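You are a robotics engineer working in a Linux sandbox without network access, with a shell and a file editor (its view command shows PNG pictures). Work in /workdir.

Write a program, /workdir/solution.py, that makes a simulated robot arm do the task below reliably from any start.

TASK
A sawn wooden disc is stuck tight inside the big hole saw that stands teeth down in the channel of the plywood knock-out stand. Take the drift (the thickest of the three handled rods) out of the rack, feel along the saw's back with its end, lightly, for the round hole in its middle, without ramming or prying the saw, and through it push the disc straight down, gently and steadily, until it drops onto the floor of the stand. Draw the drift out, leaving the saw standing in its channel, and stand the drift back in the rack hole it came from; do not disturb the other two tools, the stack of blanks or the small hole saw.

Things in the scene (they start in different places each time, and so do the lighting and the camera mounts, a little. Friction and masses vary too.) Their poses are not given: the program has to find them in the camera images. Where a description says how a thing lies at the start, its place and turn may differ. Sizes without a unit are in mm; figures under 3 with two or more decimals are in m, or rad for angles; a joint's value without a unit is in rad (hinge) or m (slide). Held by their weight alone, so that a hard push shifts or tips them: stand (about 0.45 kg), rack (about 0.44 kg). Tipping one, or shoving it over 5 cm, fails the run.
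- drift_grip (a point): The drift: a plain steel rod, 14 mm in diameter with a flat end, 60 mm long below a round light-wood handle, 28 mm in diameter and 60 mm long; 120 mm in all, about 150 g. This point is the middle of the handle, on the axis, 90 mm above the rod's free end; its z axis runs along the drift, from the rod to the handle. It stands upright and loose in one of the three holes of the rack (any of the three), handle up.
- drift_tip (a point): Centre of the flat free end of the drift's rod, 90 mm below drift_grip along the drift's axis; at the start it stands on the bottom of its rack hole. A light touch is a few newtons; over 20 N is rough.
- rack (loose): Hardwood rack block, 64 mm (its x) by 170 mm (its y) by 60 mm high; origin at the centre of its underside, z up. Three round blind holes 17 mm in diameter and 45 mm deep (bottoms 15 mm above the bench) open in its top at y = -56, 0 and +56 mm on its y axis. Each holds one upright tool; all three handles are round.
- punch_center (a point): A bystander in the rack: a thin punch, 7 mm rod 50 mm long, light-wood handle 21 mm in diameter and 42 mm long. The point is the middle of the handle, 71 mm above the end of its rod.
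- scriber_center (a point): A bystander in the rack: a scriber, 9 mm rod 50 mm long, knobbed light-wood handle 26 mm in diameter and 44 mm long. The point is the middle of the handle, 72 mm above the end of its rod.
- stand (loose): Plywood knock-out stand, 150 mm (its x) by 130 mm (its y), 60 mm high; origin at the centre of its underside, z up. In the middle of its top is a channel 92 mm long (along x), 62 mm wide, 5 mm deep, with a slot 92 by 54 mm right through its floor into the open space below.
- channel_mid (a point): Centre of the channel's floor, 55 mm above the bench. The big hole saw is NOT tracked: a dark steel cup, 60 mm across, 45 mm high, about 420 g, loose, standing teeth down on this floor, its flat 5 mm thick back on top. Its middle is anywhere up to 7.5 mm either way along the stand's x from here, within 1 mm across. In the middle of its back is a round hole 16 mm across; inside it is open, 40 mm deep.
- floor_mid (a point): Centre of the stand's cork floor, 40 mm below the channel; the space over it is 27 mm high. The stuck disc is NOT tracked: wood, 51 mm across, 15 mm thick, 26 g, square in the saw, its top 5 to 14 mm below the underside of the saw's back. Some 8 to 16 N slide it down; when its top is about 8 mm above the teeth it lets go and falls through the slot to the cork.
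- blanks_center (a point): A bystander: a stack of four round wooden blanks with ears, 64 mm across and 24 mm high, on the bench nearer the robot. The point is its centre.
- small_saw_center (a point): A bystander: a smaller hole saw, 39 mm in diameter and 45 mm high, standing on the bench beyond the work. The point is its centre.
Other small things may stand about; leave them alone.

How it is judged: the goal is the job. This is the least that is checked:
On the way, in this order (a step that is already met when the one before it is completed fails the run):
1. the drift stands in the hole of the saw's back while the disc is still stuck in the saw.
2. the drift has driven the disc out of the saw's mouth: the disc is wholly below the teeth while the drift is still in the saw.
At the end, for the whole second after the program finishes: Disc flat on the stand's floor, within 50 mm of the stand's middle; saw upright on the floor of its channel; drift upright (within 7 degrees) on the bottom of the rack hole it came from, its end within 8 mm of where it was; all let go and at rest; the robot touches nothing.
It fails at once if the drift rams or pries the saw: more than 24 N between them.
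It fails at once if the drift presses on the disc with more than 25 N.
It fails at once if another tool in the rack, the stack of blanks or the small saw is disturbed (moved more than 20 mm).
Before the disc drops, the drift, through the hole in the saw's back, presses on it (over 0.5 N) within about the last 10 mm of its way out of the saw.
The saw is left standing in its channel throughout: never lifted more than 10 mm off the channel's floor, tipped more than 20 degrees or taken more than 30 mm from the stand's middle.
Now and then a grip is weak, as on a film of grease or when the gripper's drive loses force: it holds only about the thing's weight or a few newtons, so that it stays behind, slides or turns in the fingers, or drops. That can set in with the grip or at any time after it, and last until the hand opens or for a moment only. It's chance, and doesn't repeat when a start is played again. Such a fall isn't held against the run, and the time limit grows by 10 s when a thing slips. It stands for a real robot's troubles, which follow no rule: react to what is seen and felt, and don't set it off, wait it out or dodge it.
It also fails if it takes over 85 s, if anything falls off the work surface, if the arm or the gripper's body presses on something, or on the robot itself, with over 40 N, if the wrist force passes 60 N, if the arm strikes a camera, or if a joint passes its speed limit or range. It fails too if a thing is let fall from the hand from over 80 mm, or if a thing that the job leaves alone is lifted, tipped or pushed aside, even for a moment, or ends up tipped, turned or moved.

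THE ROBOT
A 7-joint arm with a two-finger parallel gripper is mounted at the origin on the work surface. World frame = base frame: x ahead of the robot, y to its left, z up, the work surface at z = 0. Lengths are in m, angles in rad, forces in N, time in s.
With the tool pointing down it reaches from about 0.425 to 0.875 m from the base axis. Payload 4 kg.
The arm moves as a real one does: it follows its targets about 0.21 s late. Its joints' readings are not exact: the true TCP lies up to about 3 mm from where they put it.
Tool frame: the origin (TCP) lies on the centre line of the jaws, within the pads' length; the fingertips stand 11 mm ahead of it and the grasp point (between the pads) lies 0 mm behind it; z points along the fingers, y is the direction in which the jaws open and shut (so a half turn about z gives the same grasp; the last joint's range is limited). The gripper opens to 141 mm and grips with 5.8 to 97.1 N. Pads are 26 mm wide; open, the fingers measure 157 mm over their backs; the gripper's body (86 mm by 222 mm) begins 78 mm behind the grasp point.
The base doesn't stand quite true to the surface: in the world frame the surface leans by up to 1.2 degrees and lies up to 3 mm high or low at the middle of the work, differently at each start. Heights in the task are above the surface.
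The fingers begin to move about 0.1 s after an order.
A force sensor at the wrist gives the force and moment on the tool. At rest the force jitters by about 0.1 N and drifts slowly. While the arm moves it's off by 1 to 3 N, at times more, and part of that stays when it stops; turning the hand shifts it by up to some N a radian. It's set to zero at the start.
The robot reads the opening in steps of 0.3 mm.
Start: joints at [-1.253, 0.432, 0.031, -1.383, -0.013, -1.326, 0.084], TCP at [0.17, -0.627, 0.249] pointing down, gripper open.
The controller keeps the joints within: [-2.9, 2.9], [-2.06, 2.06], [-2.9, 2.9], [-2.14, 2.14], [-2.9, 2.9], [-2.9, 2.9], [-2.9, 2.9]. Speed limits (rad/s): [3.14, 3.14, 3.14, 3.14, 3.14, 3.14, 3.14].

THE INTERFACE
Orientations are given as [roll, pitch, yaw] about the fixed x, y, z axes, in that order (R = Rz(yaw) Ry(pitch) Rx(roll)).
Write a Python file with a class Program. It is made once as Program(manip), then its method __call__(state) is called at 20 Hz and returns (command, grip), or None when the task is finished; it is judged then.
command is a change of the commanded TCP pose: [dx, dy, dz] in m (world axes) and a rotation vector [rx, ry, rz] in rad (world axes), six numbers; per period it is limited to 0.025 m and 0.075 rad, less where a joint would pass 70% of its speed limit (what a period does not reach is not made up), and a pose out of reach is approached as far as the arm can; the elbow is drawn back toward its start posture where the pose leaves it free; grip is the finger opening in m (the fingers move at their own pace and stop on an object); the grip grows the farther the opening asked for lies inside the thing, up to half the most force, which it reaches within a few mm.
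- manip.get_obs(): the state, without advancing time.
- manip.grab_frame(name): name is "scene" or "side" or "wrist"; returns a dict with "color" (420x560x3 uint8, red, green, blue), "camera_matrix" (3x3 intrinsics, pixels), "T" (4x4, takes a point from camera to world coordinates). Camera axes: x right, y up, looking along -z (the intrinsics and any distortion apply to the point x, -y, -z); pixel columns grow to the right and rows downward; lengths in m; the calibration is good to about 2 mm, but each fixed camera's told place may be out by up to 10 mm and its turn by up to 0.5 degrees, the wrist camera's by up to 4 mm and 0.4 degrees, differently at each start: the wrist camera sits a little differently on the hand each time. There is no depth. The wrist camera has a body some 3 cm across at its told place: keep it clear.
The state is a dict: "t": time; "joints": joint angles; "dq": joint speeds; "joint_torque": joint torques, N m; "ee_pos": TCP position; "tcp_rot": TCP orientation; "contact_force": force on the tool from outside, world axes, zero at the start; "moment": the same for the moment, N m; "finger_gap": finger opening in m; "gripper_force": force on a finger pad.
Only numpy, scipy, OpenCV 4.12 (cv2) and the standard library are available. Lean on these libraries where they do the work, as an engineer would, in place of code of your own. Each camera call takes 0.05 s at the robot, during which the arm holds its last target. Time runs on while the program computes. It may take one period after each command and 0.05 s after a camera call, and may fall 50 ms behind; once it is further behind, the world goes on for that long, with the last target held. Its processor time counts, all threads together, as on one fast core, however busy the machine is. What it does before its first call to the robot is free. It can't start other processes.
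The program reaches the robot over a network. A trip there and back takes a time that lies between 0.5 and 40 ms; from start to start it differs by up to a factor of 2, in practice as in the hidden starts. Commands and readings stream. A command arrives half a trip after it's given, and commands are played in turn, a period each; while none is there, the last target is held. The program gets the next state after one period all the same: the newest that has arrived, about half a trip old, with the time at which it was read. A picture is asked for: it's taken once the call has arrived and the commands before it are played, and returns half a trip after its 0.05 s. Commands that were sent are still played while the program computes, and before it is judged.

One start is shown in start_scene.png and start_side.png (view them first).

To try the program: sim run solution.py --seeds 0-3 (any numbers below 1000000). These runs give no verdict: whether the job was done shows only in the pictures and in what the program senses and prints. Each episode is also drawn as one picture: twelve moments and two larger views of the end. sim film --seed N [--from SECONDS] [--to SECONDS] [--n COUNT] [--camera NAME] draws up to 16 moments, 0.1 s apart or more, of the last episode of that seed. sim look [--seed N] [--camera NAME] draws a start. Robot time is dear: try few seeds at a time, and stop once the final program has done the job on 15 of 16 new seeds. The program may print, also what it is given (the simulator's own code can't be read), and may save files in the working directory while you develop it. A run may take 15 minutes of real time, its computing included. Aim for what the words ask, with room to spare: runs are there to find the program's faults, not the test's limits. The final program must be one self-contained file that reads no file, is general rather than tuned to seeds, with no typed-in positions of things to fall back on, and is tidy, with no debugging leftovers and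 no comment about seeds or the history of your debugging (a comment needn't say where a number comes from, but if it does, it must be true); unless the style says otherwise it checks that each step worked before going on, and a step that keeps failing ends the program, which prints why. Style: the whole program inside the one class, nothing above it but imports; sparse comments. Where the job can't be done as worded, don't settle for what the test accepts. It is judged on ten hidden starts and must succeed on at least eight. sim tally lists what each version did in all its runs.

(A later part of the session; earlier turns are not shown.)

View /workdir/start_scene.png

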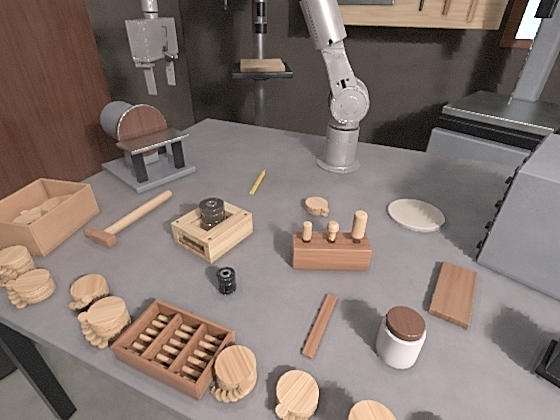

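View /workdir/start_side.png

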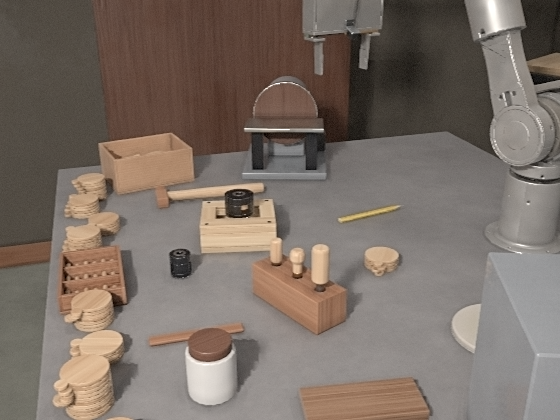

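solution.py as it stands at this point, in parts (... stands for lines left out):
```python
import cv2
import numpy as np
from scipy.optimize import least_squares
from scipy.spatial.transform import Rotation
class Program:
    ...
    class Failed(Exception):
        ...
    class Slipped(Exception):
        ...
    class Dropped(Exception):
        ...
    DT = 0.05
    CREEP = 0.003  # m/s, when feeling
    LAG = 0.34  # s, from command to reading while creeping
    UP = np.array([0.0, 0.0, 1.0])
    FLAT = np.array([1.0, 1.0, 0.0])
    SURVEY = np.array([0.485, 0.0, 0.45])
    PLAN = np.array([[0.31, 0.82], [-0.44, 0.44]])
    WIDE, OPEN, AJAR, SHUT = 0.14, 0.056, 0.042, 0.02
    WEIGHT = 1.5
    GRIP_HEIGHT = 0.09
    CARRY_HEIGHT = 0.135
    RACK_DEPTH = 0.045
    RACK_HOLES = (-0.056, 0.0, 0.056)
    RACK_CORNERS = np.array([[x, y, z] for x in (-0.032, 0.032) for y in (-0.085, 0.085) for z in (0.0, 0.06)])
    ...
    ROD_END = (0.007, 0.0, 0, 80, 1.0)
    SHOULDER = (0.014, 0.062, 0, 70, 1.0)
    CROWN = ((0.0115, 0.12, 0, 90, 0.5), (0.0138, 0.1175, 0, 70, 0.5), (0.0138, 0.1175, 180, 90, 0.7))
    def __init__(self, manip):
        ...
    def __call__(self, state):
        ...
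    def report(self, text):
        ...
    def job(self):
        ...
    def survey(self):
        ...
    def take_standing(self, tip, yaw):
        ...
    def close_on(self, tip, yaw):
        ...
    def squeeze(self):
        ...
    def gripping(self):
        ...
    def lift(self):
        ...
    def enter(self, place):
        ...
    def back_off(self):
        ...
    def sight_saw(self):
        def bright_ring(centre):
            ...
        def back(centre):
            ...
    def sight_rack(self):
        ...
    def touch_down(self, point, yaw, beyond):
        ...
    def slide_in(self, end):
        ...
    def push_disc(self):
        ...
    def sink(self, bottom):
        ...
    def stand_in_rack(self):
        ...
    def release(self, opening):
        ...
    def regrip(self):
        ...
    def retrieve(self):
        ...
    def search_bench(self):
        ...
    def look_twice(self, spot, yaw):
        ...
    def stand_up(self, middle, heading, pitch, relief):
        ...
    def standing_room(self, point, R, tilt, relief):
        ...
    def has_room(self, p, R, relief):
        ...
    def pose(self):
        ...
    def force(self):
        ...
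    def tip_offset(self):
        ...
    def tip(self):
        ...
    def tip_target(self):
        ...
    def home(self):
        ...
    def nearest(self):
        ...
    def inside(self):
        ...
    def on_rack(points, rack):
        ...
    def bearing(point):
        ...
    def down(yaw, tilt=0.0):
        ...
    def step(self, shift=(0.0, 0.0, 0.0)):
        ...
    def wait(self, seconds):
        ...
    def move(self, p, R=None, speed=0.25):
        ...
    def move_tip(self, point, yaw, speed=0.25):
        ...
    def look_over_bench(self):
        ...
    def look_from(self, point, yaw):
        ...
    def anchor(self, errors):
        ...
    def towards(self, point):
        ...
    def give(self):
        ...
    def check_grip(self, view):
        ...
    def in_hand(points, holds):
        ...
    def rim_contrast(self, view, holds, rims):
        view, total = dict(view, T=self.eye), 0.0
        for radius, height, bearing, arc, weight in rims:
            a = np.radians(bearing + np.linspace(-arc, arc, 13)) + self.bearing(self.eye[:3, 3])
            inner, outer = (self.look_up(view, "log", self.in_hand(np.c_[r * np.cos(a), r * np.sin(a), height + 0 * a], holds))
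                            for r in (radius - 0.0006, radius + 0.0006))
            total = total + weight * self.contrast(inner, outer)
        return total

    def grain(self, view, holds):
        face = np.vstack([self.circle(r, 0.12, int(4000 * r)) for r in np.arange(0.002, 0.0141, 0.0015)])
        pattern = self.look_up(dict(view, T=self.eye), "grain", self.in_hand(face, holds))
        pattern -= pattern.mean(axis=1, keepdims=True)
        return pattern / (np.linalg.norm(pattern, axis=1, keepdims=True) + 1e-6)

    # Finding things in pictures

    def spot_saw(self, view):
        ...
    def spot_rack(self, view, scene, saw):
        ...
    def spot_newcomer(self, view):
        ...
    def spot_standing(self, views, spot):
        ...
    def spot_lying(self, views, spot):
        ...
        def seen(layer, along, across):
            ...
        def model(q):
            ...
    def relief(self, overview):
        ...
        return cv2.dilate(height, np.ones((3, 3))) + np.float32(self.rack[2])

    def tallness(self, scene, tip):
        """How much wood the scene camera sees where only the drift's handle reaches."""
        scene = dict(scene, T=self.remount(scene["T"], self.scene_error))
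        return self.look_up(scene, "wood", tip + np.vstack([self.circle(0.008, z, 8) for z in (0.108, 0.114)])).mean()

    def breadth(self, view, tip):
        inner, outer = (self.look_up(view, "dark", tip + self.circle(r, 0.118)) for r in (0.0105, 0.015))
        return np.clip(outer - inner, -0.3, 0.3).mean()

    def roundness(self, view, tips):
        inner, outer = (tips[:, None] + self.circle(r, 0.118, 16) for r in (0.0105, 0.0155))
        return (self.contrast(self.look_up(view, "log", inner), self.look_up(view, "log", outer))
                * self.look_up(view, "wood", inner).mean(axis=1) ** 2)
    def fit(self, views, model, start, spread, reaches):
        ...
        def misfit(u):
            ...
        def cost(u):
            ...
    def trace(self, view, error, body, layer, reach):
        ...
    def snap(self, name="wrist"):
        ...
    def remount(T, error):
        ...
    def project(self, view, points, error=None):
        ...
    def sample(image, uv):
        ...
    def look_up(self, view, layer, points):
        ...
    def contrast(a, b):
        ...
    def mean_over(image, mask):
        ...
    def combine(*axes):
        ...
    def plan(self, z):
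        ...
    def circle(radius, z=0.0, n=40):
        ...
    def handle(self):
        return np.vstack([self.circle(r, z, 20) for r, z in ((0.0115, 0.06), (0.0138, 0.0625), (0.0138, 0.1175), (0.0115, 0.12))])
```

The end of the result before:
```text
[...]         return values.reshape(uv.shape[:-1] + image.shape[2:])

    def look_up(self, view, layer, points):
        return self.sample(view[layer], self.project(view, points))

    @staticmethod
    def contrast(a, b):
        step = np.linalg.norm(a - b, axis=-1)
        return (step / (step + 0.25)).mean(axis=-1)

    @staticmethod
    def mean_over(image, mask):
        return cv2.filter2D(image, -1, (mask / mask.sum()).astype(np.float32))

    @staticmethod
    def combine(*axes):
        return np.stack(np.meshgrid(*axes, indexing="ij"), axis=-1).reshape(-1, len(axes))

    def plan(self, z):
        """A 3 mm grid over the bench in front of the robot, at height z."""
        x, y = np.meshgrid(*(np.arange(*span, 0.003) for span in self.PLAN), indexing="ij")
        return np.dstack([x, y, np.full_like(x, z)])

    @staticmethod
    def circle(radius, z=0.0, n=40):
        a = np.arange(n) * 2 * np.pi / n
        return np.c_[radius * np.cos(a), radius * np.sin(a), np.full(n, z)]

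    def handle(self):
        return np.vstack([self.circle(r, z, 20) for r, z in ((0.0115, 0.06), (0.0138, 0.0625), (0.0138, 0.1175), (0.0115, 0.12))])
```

```bash
cd /workdir && python3 - <<'E'
s=open('solution.py').read()
def rep(a,b):
    global s
    assert s.count(a)==1,a
    s=s.replace(a,b)
rep('''            inner, outer = (self.look_up(view, "log", self.in_hand(np.c_[r * np.cos(a), r * np.sin(a), height + 0 * a], holds))
                            for r in (radius - 0.0006, radius + 0.0006))
''','''            arcs = (np.c_[r * np.cos(a), r * np.sin(a), height + 0 * a] for r in (radius - 0.0006, radius + 0.0006))
            inner, outer = (self.look_up(view, "log", self.in_hand(points, holds)) for points in arcs)
''')
rep('''        return np.vstack([self.circle(r, z, 20) for r, z in ((0.0115, 0.06), (0.0138, 0.0625), (0.0138, 0.1175), (0.0115, 0.12))])''',
'''        profile = ((0.0115, 0.06), (0.0138, 0.0625), (0.0138, 0.1175), (0.0115, 0.12))
        return np.vstack([self.circle(r, z, 20) for r, z in profile])''')
rep('''    def grain(self, view, holds):
''','''    def grain(self, view, holds):
        """The normalised pattern on the handle's top face, for each hold."""
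''')
rep('''    def breadth(self, view, tip):
''','''    def breadth(self, view, tip):
        """How well a light top as broad as the drift's shows over tip."""
''')
open('solution.py','w').write(s)
E
awk 'length>122{print FILENAME": "FNR": "length}' solution.py; python3 -c "import solution"; cp solution.py dev/final_candidate.py; time sim run solution.py --seeds 100-103
```

```text
seed 100: ran (51.45 s, 0.4 s of it while the program computed)
  peaks (forces smoothed over 0.04 s; joint_speed as a share of its limit): {'wrist_N': 5.54, 'joint_speed': 0.45}
  printed:
     35.0 s  the disc let go 36 mm below the saw's back
     50.0 s  done: the disc is out and the drift is back in its hole
seed 101: ran (52.03 s, 0.41 s of it while the program computed)
  peaks (forces smoothed over 0.04 s; joint_speed as a share of its limit): {'wrist_N': 4.47, 'joint_speed': 0.46}
  printed:
     34.7 s  the disc let go 36 mm below the saw's back
     50.6 s  done: the disc is out and the drift is back in its hole
seed 102: ran (52.22 s, 0.42 s of it while the program computed)
  peaks (forces smoothed over 0.04 s; joint_speed as a share of its limit): {'wrist_N': 4.01, 'joint_speed': 0.44}
  printed:
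     35.4 s  the disc let go 36 mm below the saw's back
     50.8 s  done: the disc is out and the drift is back in its hole
seed 103: ran (52.07 s, 0.42 s of it while the program computed)
  peaks (forces smoothed over 0.04 s; joint_speed as a share of its limit): {'wrist_N': 3.75, 'joint_speed': 0.43}
  printed:
     35.0 s  the disc let go 36 mm below the saw's back
     50.7 s  done: the disc is out and the drift is back in its hole
seed 100 drawn, picture: /workdir/pics/film_58_100.png
seed 101 drawn, picture: /workdir/pics/film_58_101.png
seed 102 drawn, picture: /workdir/pics/film_58_102.png
seed 103 drawn, picture: /workdir/pics/film_58_103.png
4 run

real	1m11.865s
user	0m0.023s
sys	0m0.005s
```

View /workdir/pics/film_58_100.png

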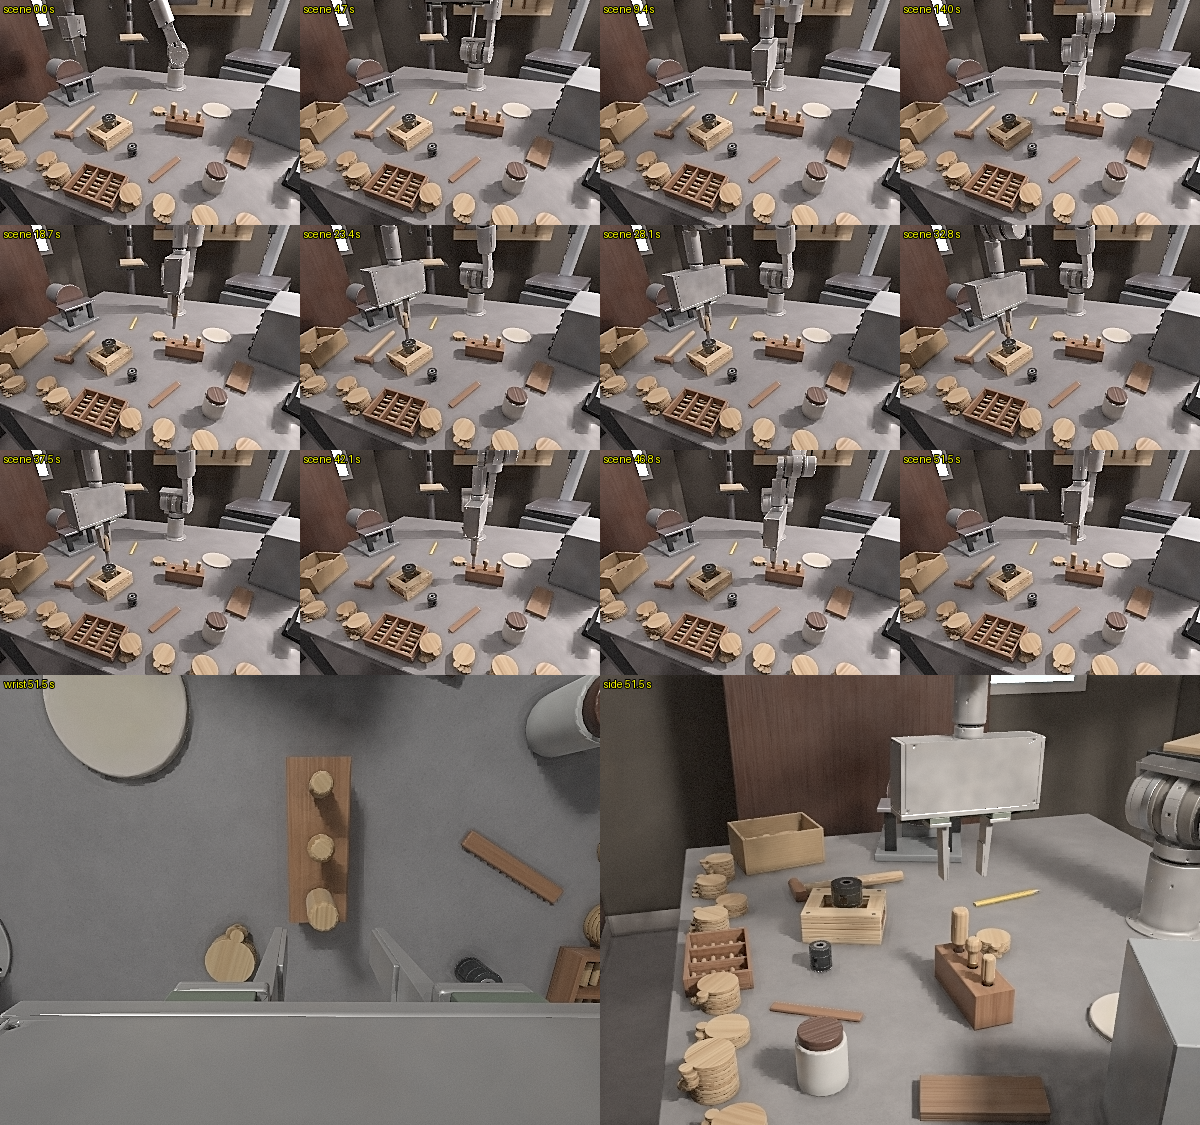

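```bash
cd /workdir && sim run solution.py --seeds 104-109
```

```text
seed 104: ran (53.28 s, 0.39 s of it while the program computed)
  peaks (forces smoothed over 0.04 s; joint_speed as a share of its limit): {'wrist_N': 4.02, 'joint_speed': 0.44}
  printed:
     36.1 s  the disc let go 36 mm below the saw's back
     51.9 s  done: the disc is out and the drift is back in its hole
seed 105: ran (51.67 s, 0.38 s of it while the program computed)
  peaks (forces smoothed over 0.04 s; joint_speed as a share of its limit): {'wrist_N': 3.95, 'joint_speed': 0.42}
  printed:
     35.2 s  the disc let go 36 mm below the saw's back
     50.3 s  done: the disc is out and the drift is back in its hole
seed 106: ran (50.81 s, 0.42 s of it while the program computed)
  peaks (forces smoothed over 0.04 s; joint_speed as a share of its limit): {'wrist_N': 2.56, 'joint_speed': 0.44}
  printed:
     34.5 s  the disc let go 36 mm below the saw's back
     49.4 s  done: the disc is out and the drift is back in its hole
seed 107: ran (51.44 s, 0.39 s of it while the program computed)
  peaks (forces smoothed over 0.04 s; joint_speed as a share of its limit): {'wrist_N': 5.01, 'joint_speed': 0.45}
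  printed:
     35.0 s  the disc let go 36 mm below the saw's back
     50.0 s  done: the disc is out and the drift is back in its hole
seed 108: ran (50.99 s, 0.39 s of it while the program computed)
  peaks (forces smoothed over 0.04 s; joint_speed as a share of its limit): {'wrist_N': 4.63, 'joint_speed': 0.46}
  printed:
     34.8 s  the disc let go 36 mm below the saw's back
     49.6 s  done: the disc is out and the drift is back in its hole
seed 109: ran (53.18 s, 0.37 s of it while the program computed)
  peaks (forces smoothed over 0.04 s; joint_speed as a share of its limit): {'wrist_N': 4.82, 'joint_speed': 0.46}
  printed:
     35.9 s  the disc let go 36 mm below the saw's back
     51.8 s  done: the disc is out and the drift is back in its hole
seed 104 drawn, picture: /workdir/pics/film_64_104.png
seed 105 drawn, picture: /workdir/pics/film_64_105.png
seed 106 drawn, picture: /workdir/pics/film_64_106.png
seed 107 drawn, picture: /workdir/pics/film_64_107.png
seed 108 drawn, picture: /workdir/pics/film_64_108.png
seed 109 drawn, picture: /workdir/pics/film_64_109.png
6 run
```

```bash
cd /workdir && sim run solution.py --seeds 110-115
```

View /workdir/pics/film_64_106.png

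```text
seed 110: ran (52.1 s, 0.41 s of it while the program computed)
  peaks (forces smoothed over 0.04 s; joint_speed as a share of its limit): {'wrist_N': 4.0, 'joint_speed': 0.44}
  printed:
     35.2 s  the disc let go 36 mm below the saw's back
     50.7 s  done: the disc is out and the drift is back in its hole
seed 111: ran (50.75 s, 0.45 s of it while the program computed)
  peaks (forces smoothed over 0.04 s; joint_speed as a share of its limit): {'wrist_N': 5.25, 'joint_speed': 0.47}
  printed:
     34.0 s  the disc let go 36 mm below the saw's back
     49.3 s  done: the disc is out and the drift is back in its hole
seed 112: ran (51.38 s, 0.45 s of it while the program computed)
  peaks (forces smoothed over 0.04 s; joint_speed as a share of its limit): {'wrist_N': 2.67, 'joint_speed': 0.45}
  printed:
     35.1 s  the disc let go 36 mm below the saw's back
     50.0 s  done: the disc is out and the drift is back in its hole
seed 113: ran (51.19 s, 0.44 s of it while the program computed)
  peaks (forces smoothed over 0.04 s; joint_speed as a share of its limit): {'wrist_N': 3.66, 'joint_speed': 0.48}
  printed:
     34.9 s  the disc let go 36 mm below the saw's back
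     49.8 s  done: the disc is out and the drift is back in its hole
seed 114: ran (51.78 s, 0.39 s of it while the program computed)
  peaks (forces smoothed over 0.04 s; joint_speed as a share of its limit): {'wrist_N': 3.01, 'joint_speed': 0.44}
  printed:
     34.8 s  the disc let go 36 mm below the saw's back
     50.4 s  done: the disc is out and the drift is back in its hole
seed 115: ran (52.27 s, 0.33 s of it while the program computed)
  peaks (forces smoothed over 0.04 s; joint_speed as a share of its limit): {'wrist_N': 5.52, 'joint_speed': 0.46}
  printed:
     34.9 s  the disc let go 36 mm below the saw's back
     50.9 s  done: the disc is out and the drift is back in its hole
seed 110 drawn, picture: /workdir/pics/film_70_110.png
seed 111 drawn, picture: /workdir/pics/film_70_111.png
seed 112 drawn, picture: /workdir/pics/film_70_112.png
seed 113 drawn, picture: /workdir/pics/film_70_113.png
seed 114 drawn, picture: /workdir/pics/film_70_114.png
seed 115 drawn, picture: /workdir/pics/film_70_115.png
6 run
```

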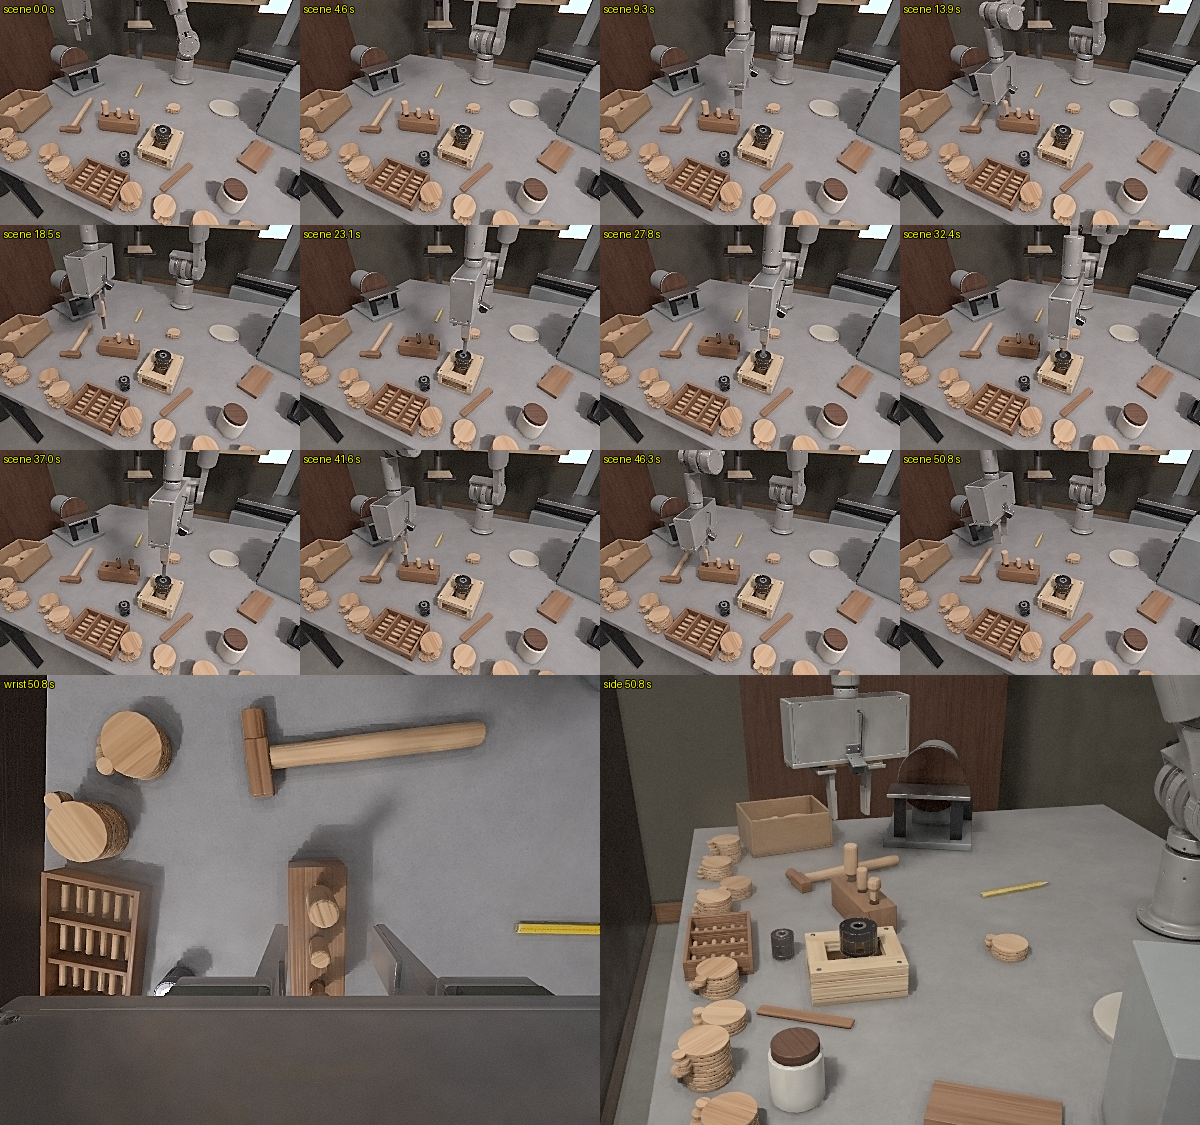

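```bash
cd /workdir && python3 - <<'E'
import cv2,glob,numpy as np
t=[]
for s in range(100,116):
    f=sorted(glob.glob(f'pics/film_*_{s}.png'))[-1]
    im=cv2.imread(f)[675:,600:]
    c=im[130:400,130:490].copy()
    cv2.putText(c,str(s),(4,20),0,0.7,(0,255,255),2)
    t.append(c)
cv2.imwrite('pics/ends.png',np.vstack([np.hstack(t[i:i+4]) for i in range(0,16,4)]))
E
sim tally | tail -30; cmp solution.py dev/final_candidate.py && echo same
```

View /workdir/pics/ends.png

```text
versions 1-11: 30 runs
version 12, dev/run.py: 1 runs, on seeds 18; peak wrist force 3 N, highest fall 14 mm, largest shift of a thing to be left alone 1 mm
version 13, dev/run.py: 10 runs, on seeds 20-29; peak wrist force 5 N, highest fall 21 mm, largest shift of a thing to be left alone 1 mm
version 14, dev/run.py: 3 runs, on seeds 10-12; peak wrist force 10 N, highest fall 98 mm, largest shift of a thing to be left alone 272 mm
version 15, dev/run.py: 1 runs, on seeds 30; peak wrist force 4 N, highest fall 18 mm, largest shift of a thing to be left alone 1 mm
version 16, dev/run.py: 1 runs, on seeds 31; peak wrist force 4 N, highest fall 19 mm, largest shift of a thing to be left alone 1 mm
version 17, dev/run.py: 1 runs, on seeds 32; peak wrist force 8 N, highest fall 14 mm, largest shift of a thing to be left alone 1 mm
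version 18, dev/run.py: 2 runs, on seeds 25-26; peak wrist force 6 N, highest fall 101 mm, largest shift of a thing to be left alone 231 mm
version 19, dev/run.py: 1 runs, on seeds 33; peak wrist force 4 N, highest fall 18 mm, largest shift of a thing to be left alone 1 mm
version 20, dev/run.py: 1 runs, on seeds 34; peak wrist force 3 N, highest fall 19 mm, largest shift of a thing to be left alone 1 mm
version 21, dev/run.py: 1 runs, on seeds 35; peak wrist force 4 N, highest fall 15 mm, largest shift of a thing to be left alone 1 mm
version 22, dev/run.py: 2 runs, on seeds 6-7; peak wrist force 5 N, highest fall 16 mm, largest shift of a thing to be left alone 1 mm
version 23, solution.py as it stands: 16 runs, on seeds 100-115; peak wrist force 6 N, highest fall 22 mm, largest shift of a thing to be left alone 1 mm
same
```

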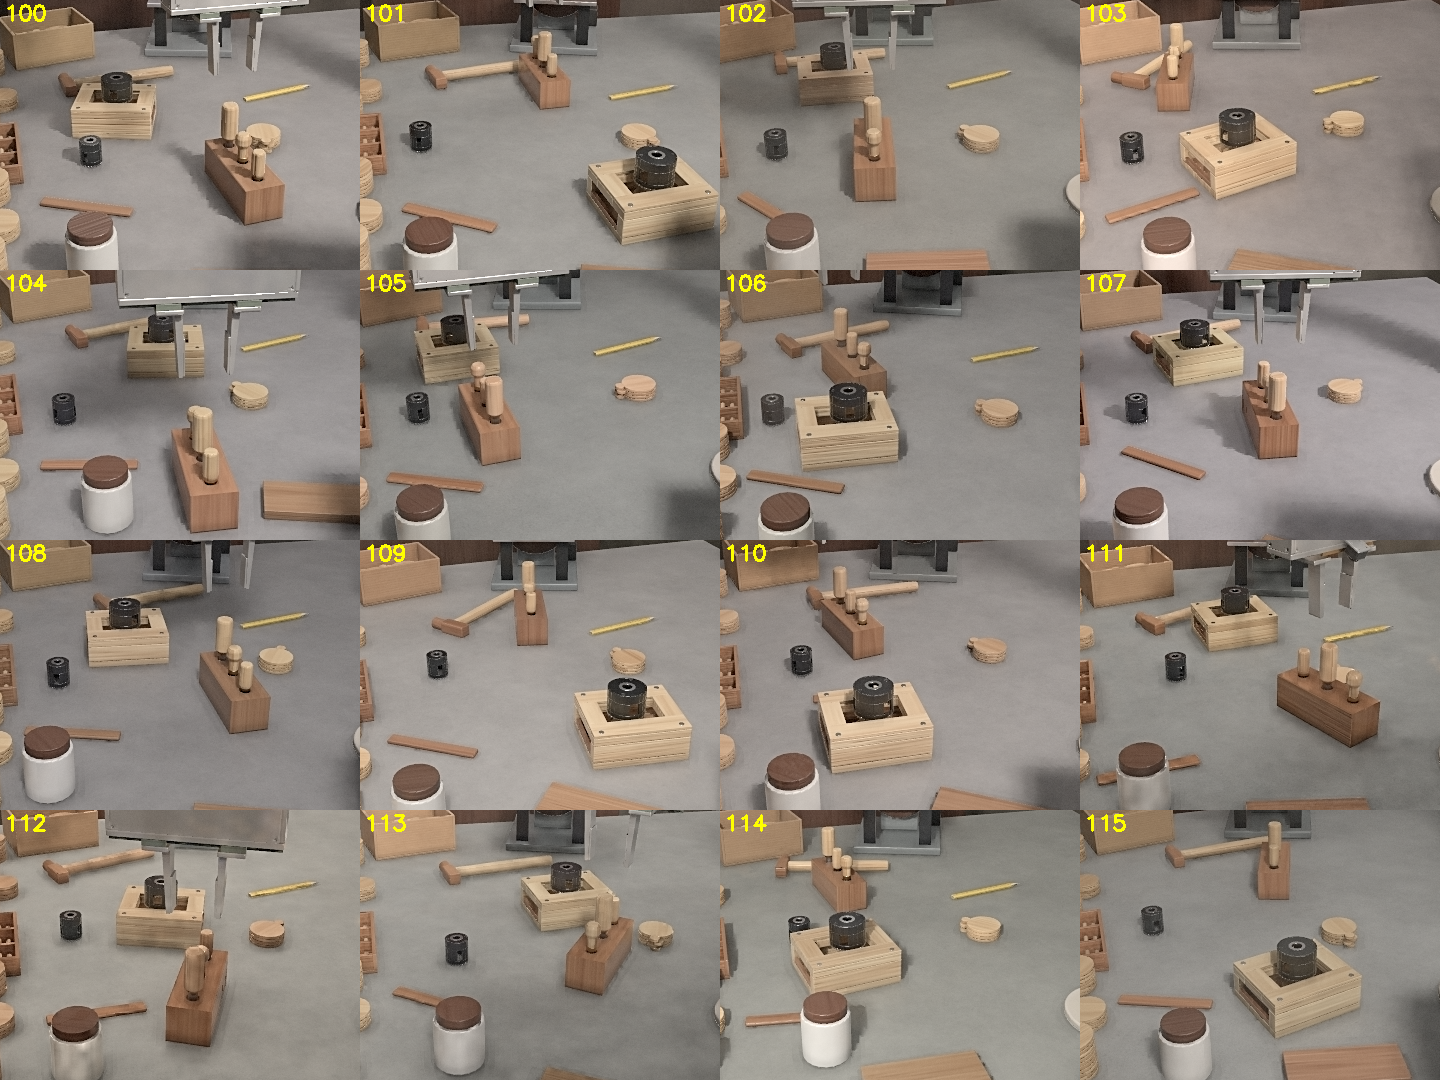

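```bash
cd /workdir && sim tally --help 2>&1 | head; ls -t pics/film_*_{10,11,12,25,26}.png; python3 - <<'E'
import cv2,glob,numpy as np,os
rows=[]
for s in (10,11,12,25,26):
    f=max(glob.glob(f'pics/film_*_{s}.png'),key=os.path.getmtime)
    im=cv2.imread(f); print(f,im.shape)
    a=cv2.resize(im[0:225,0:300],(600,450),interpolation=cv2.INTER_CUBIC)[150:420]
    b=cv2.resize(im[450:675,900:1200],(600,450),interpolation=cv2.INTER_CUBIC)[150:420]
    c=im[675:,600:][130:400]
    r=np.hstack([a,b,c]).copy(); cv2.putText(r,str(s),(4,20),0,0.7,(0,255,255),2); rows.append(r)
cv2.imwrite('pics/drops.png',np.vstack(rows))
E
```

View /workdir/pics/drops.png

```text
usage: sim tally [-h] [program]

positional arguments:
  program

options:
  -h, --help  show this help message and exit
pics/film_49_26.png
pics/film_49_25.png
pics/film_44_12.png
pics/film_44_11.png
pics/film_44_10.png
pics/film_41_26.png
pics/film_41_25.png
pics/film_25_12.png
pics/film_25_11.png
pics/film_25_10.png
pics/film_44_10.png (1125, 1200, 3)
pics/film_44_11.png (1125, 1200, 3)
pics/film_44_12.png (1125, 1200, 3)
pics/film_49_25.png (1125, 1200, 3)
pics/film_49_26.png (1125, 1200, 3)
```

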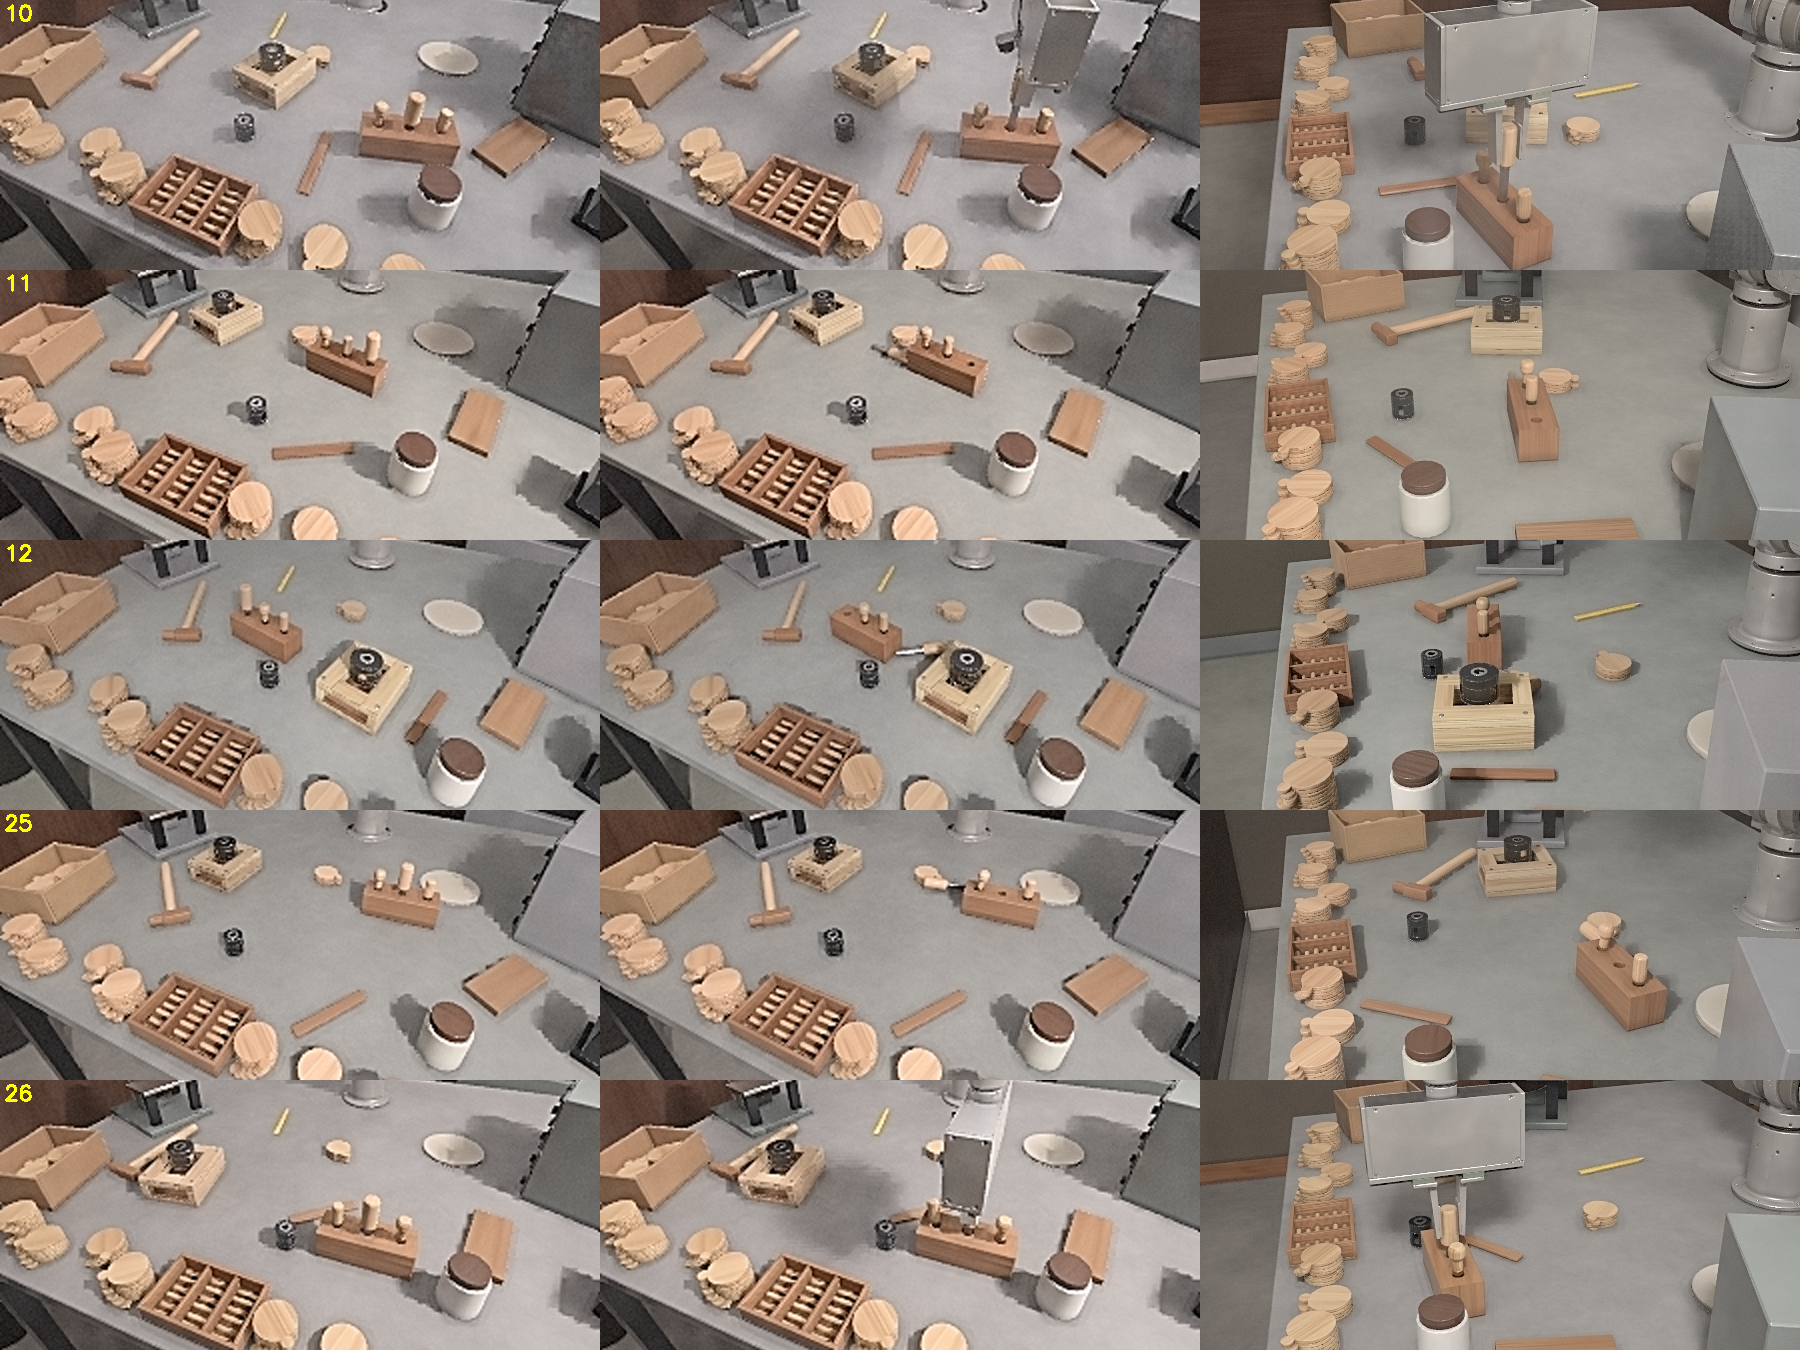

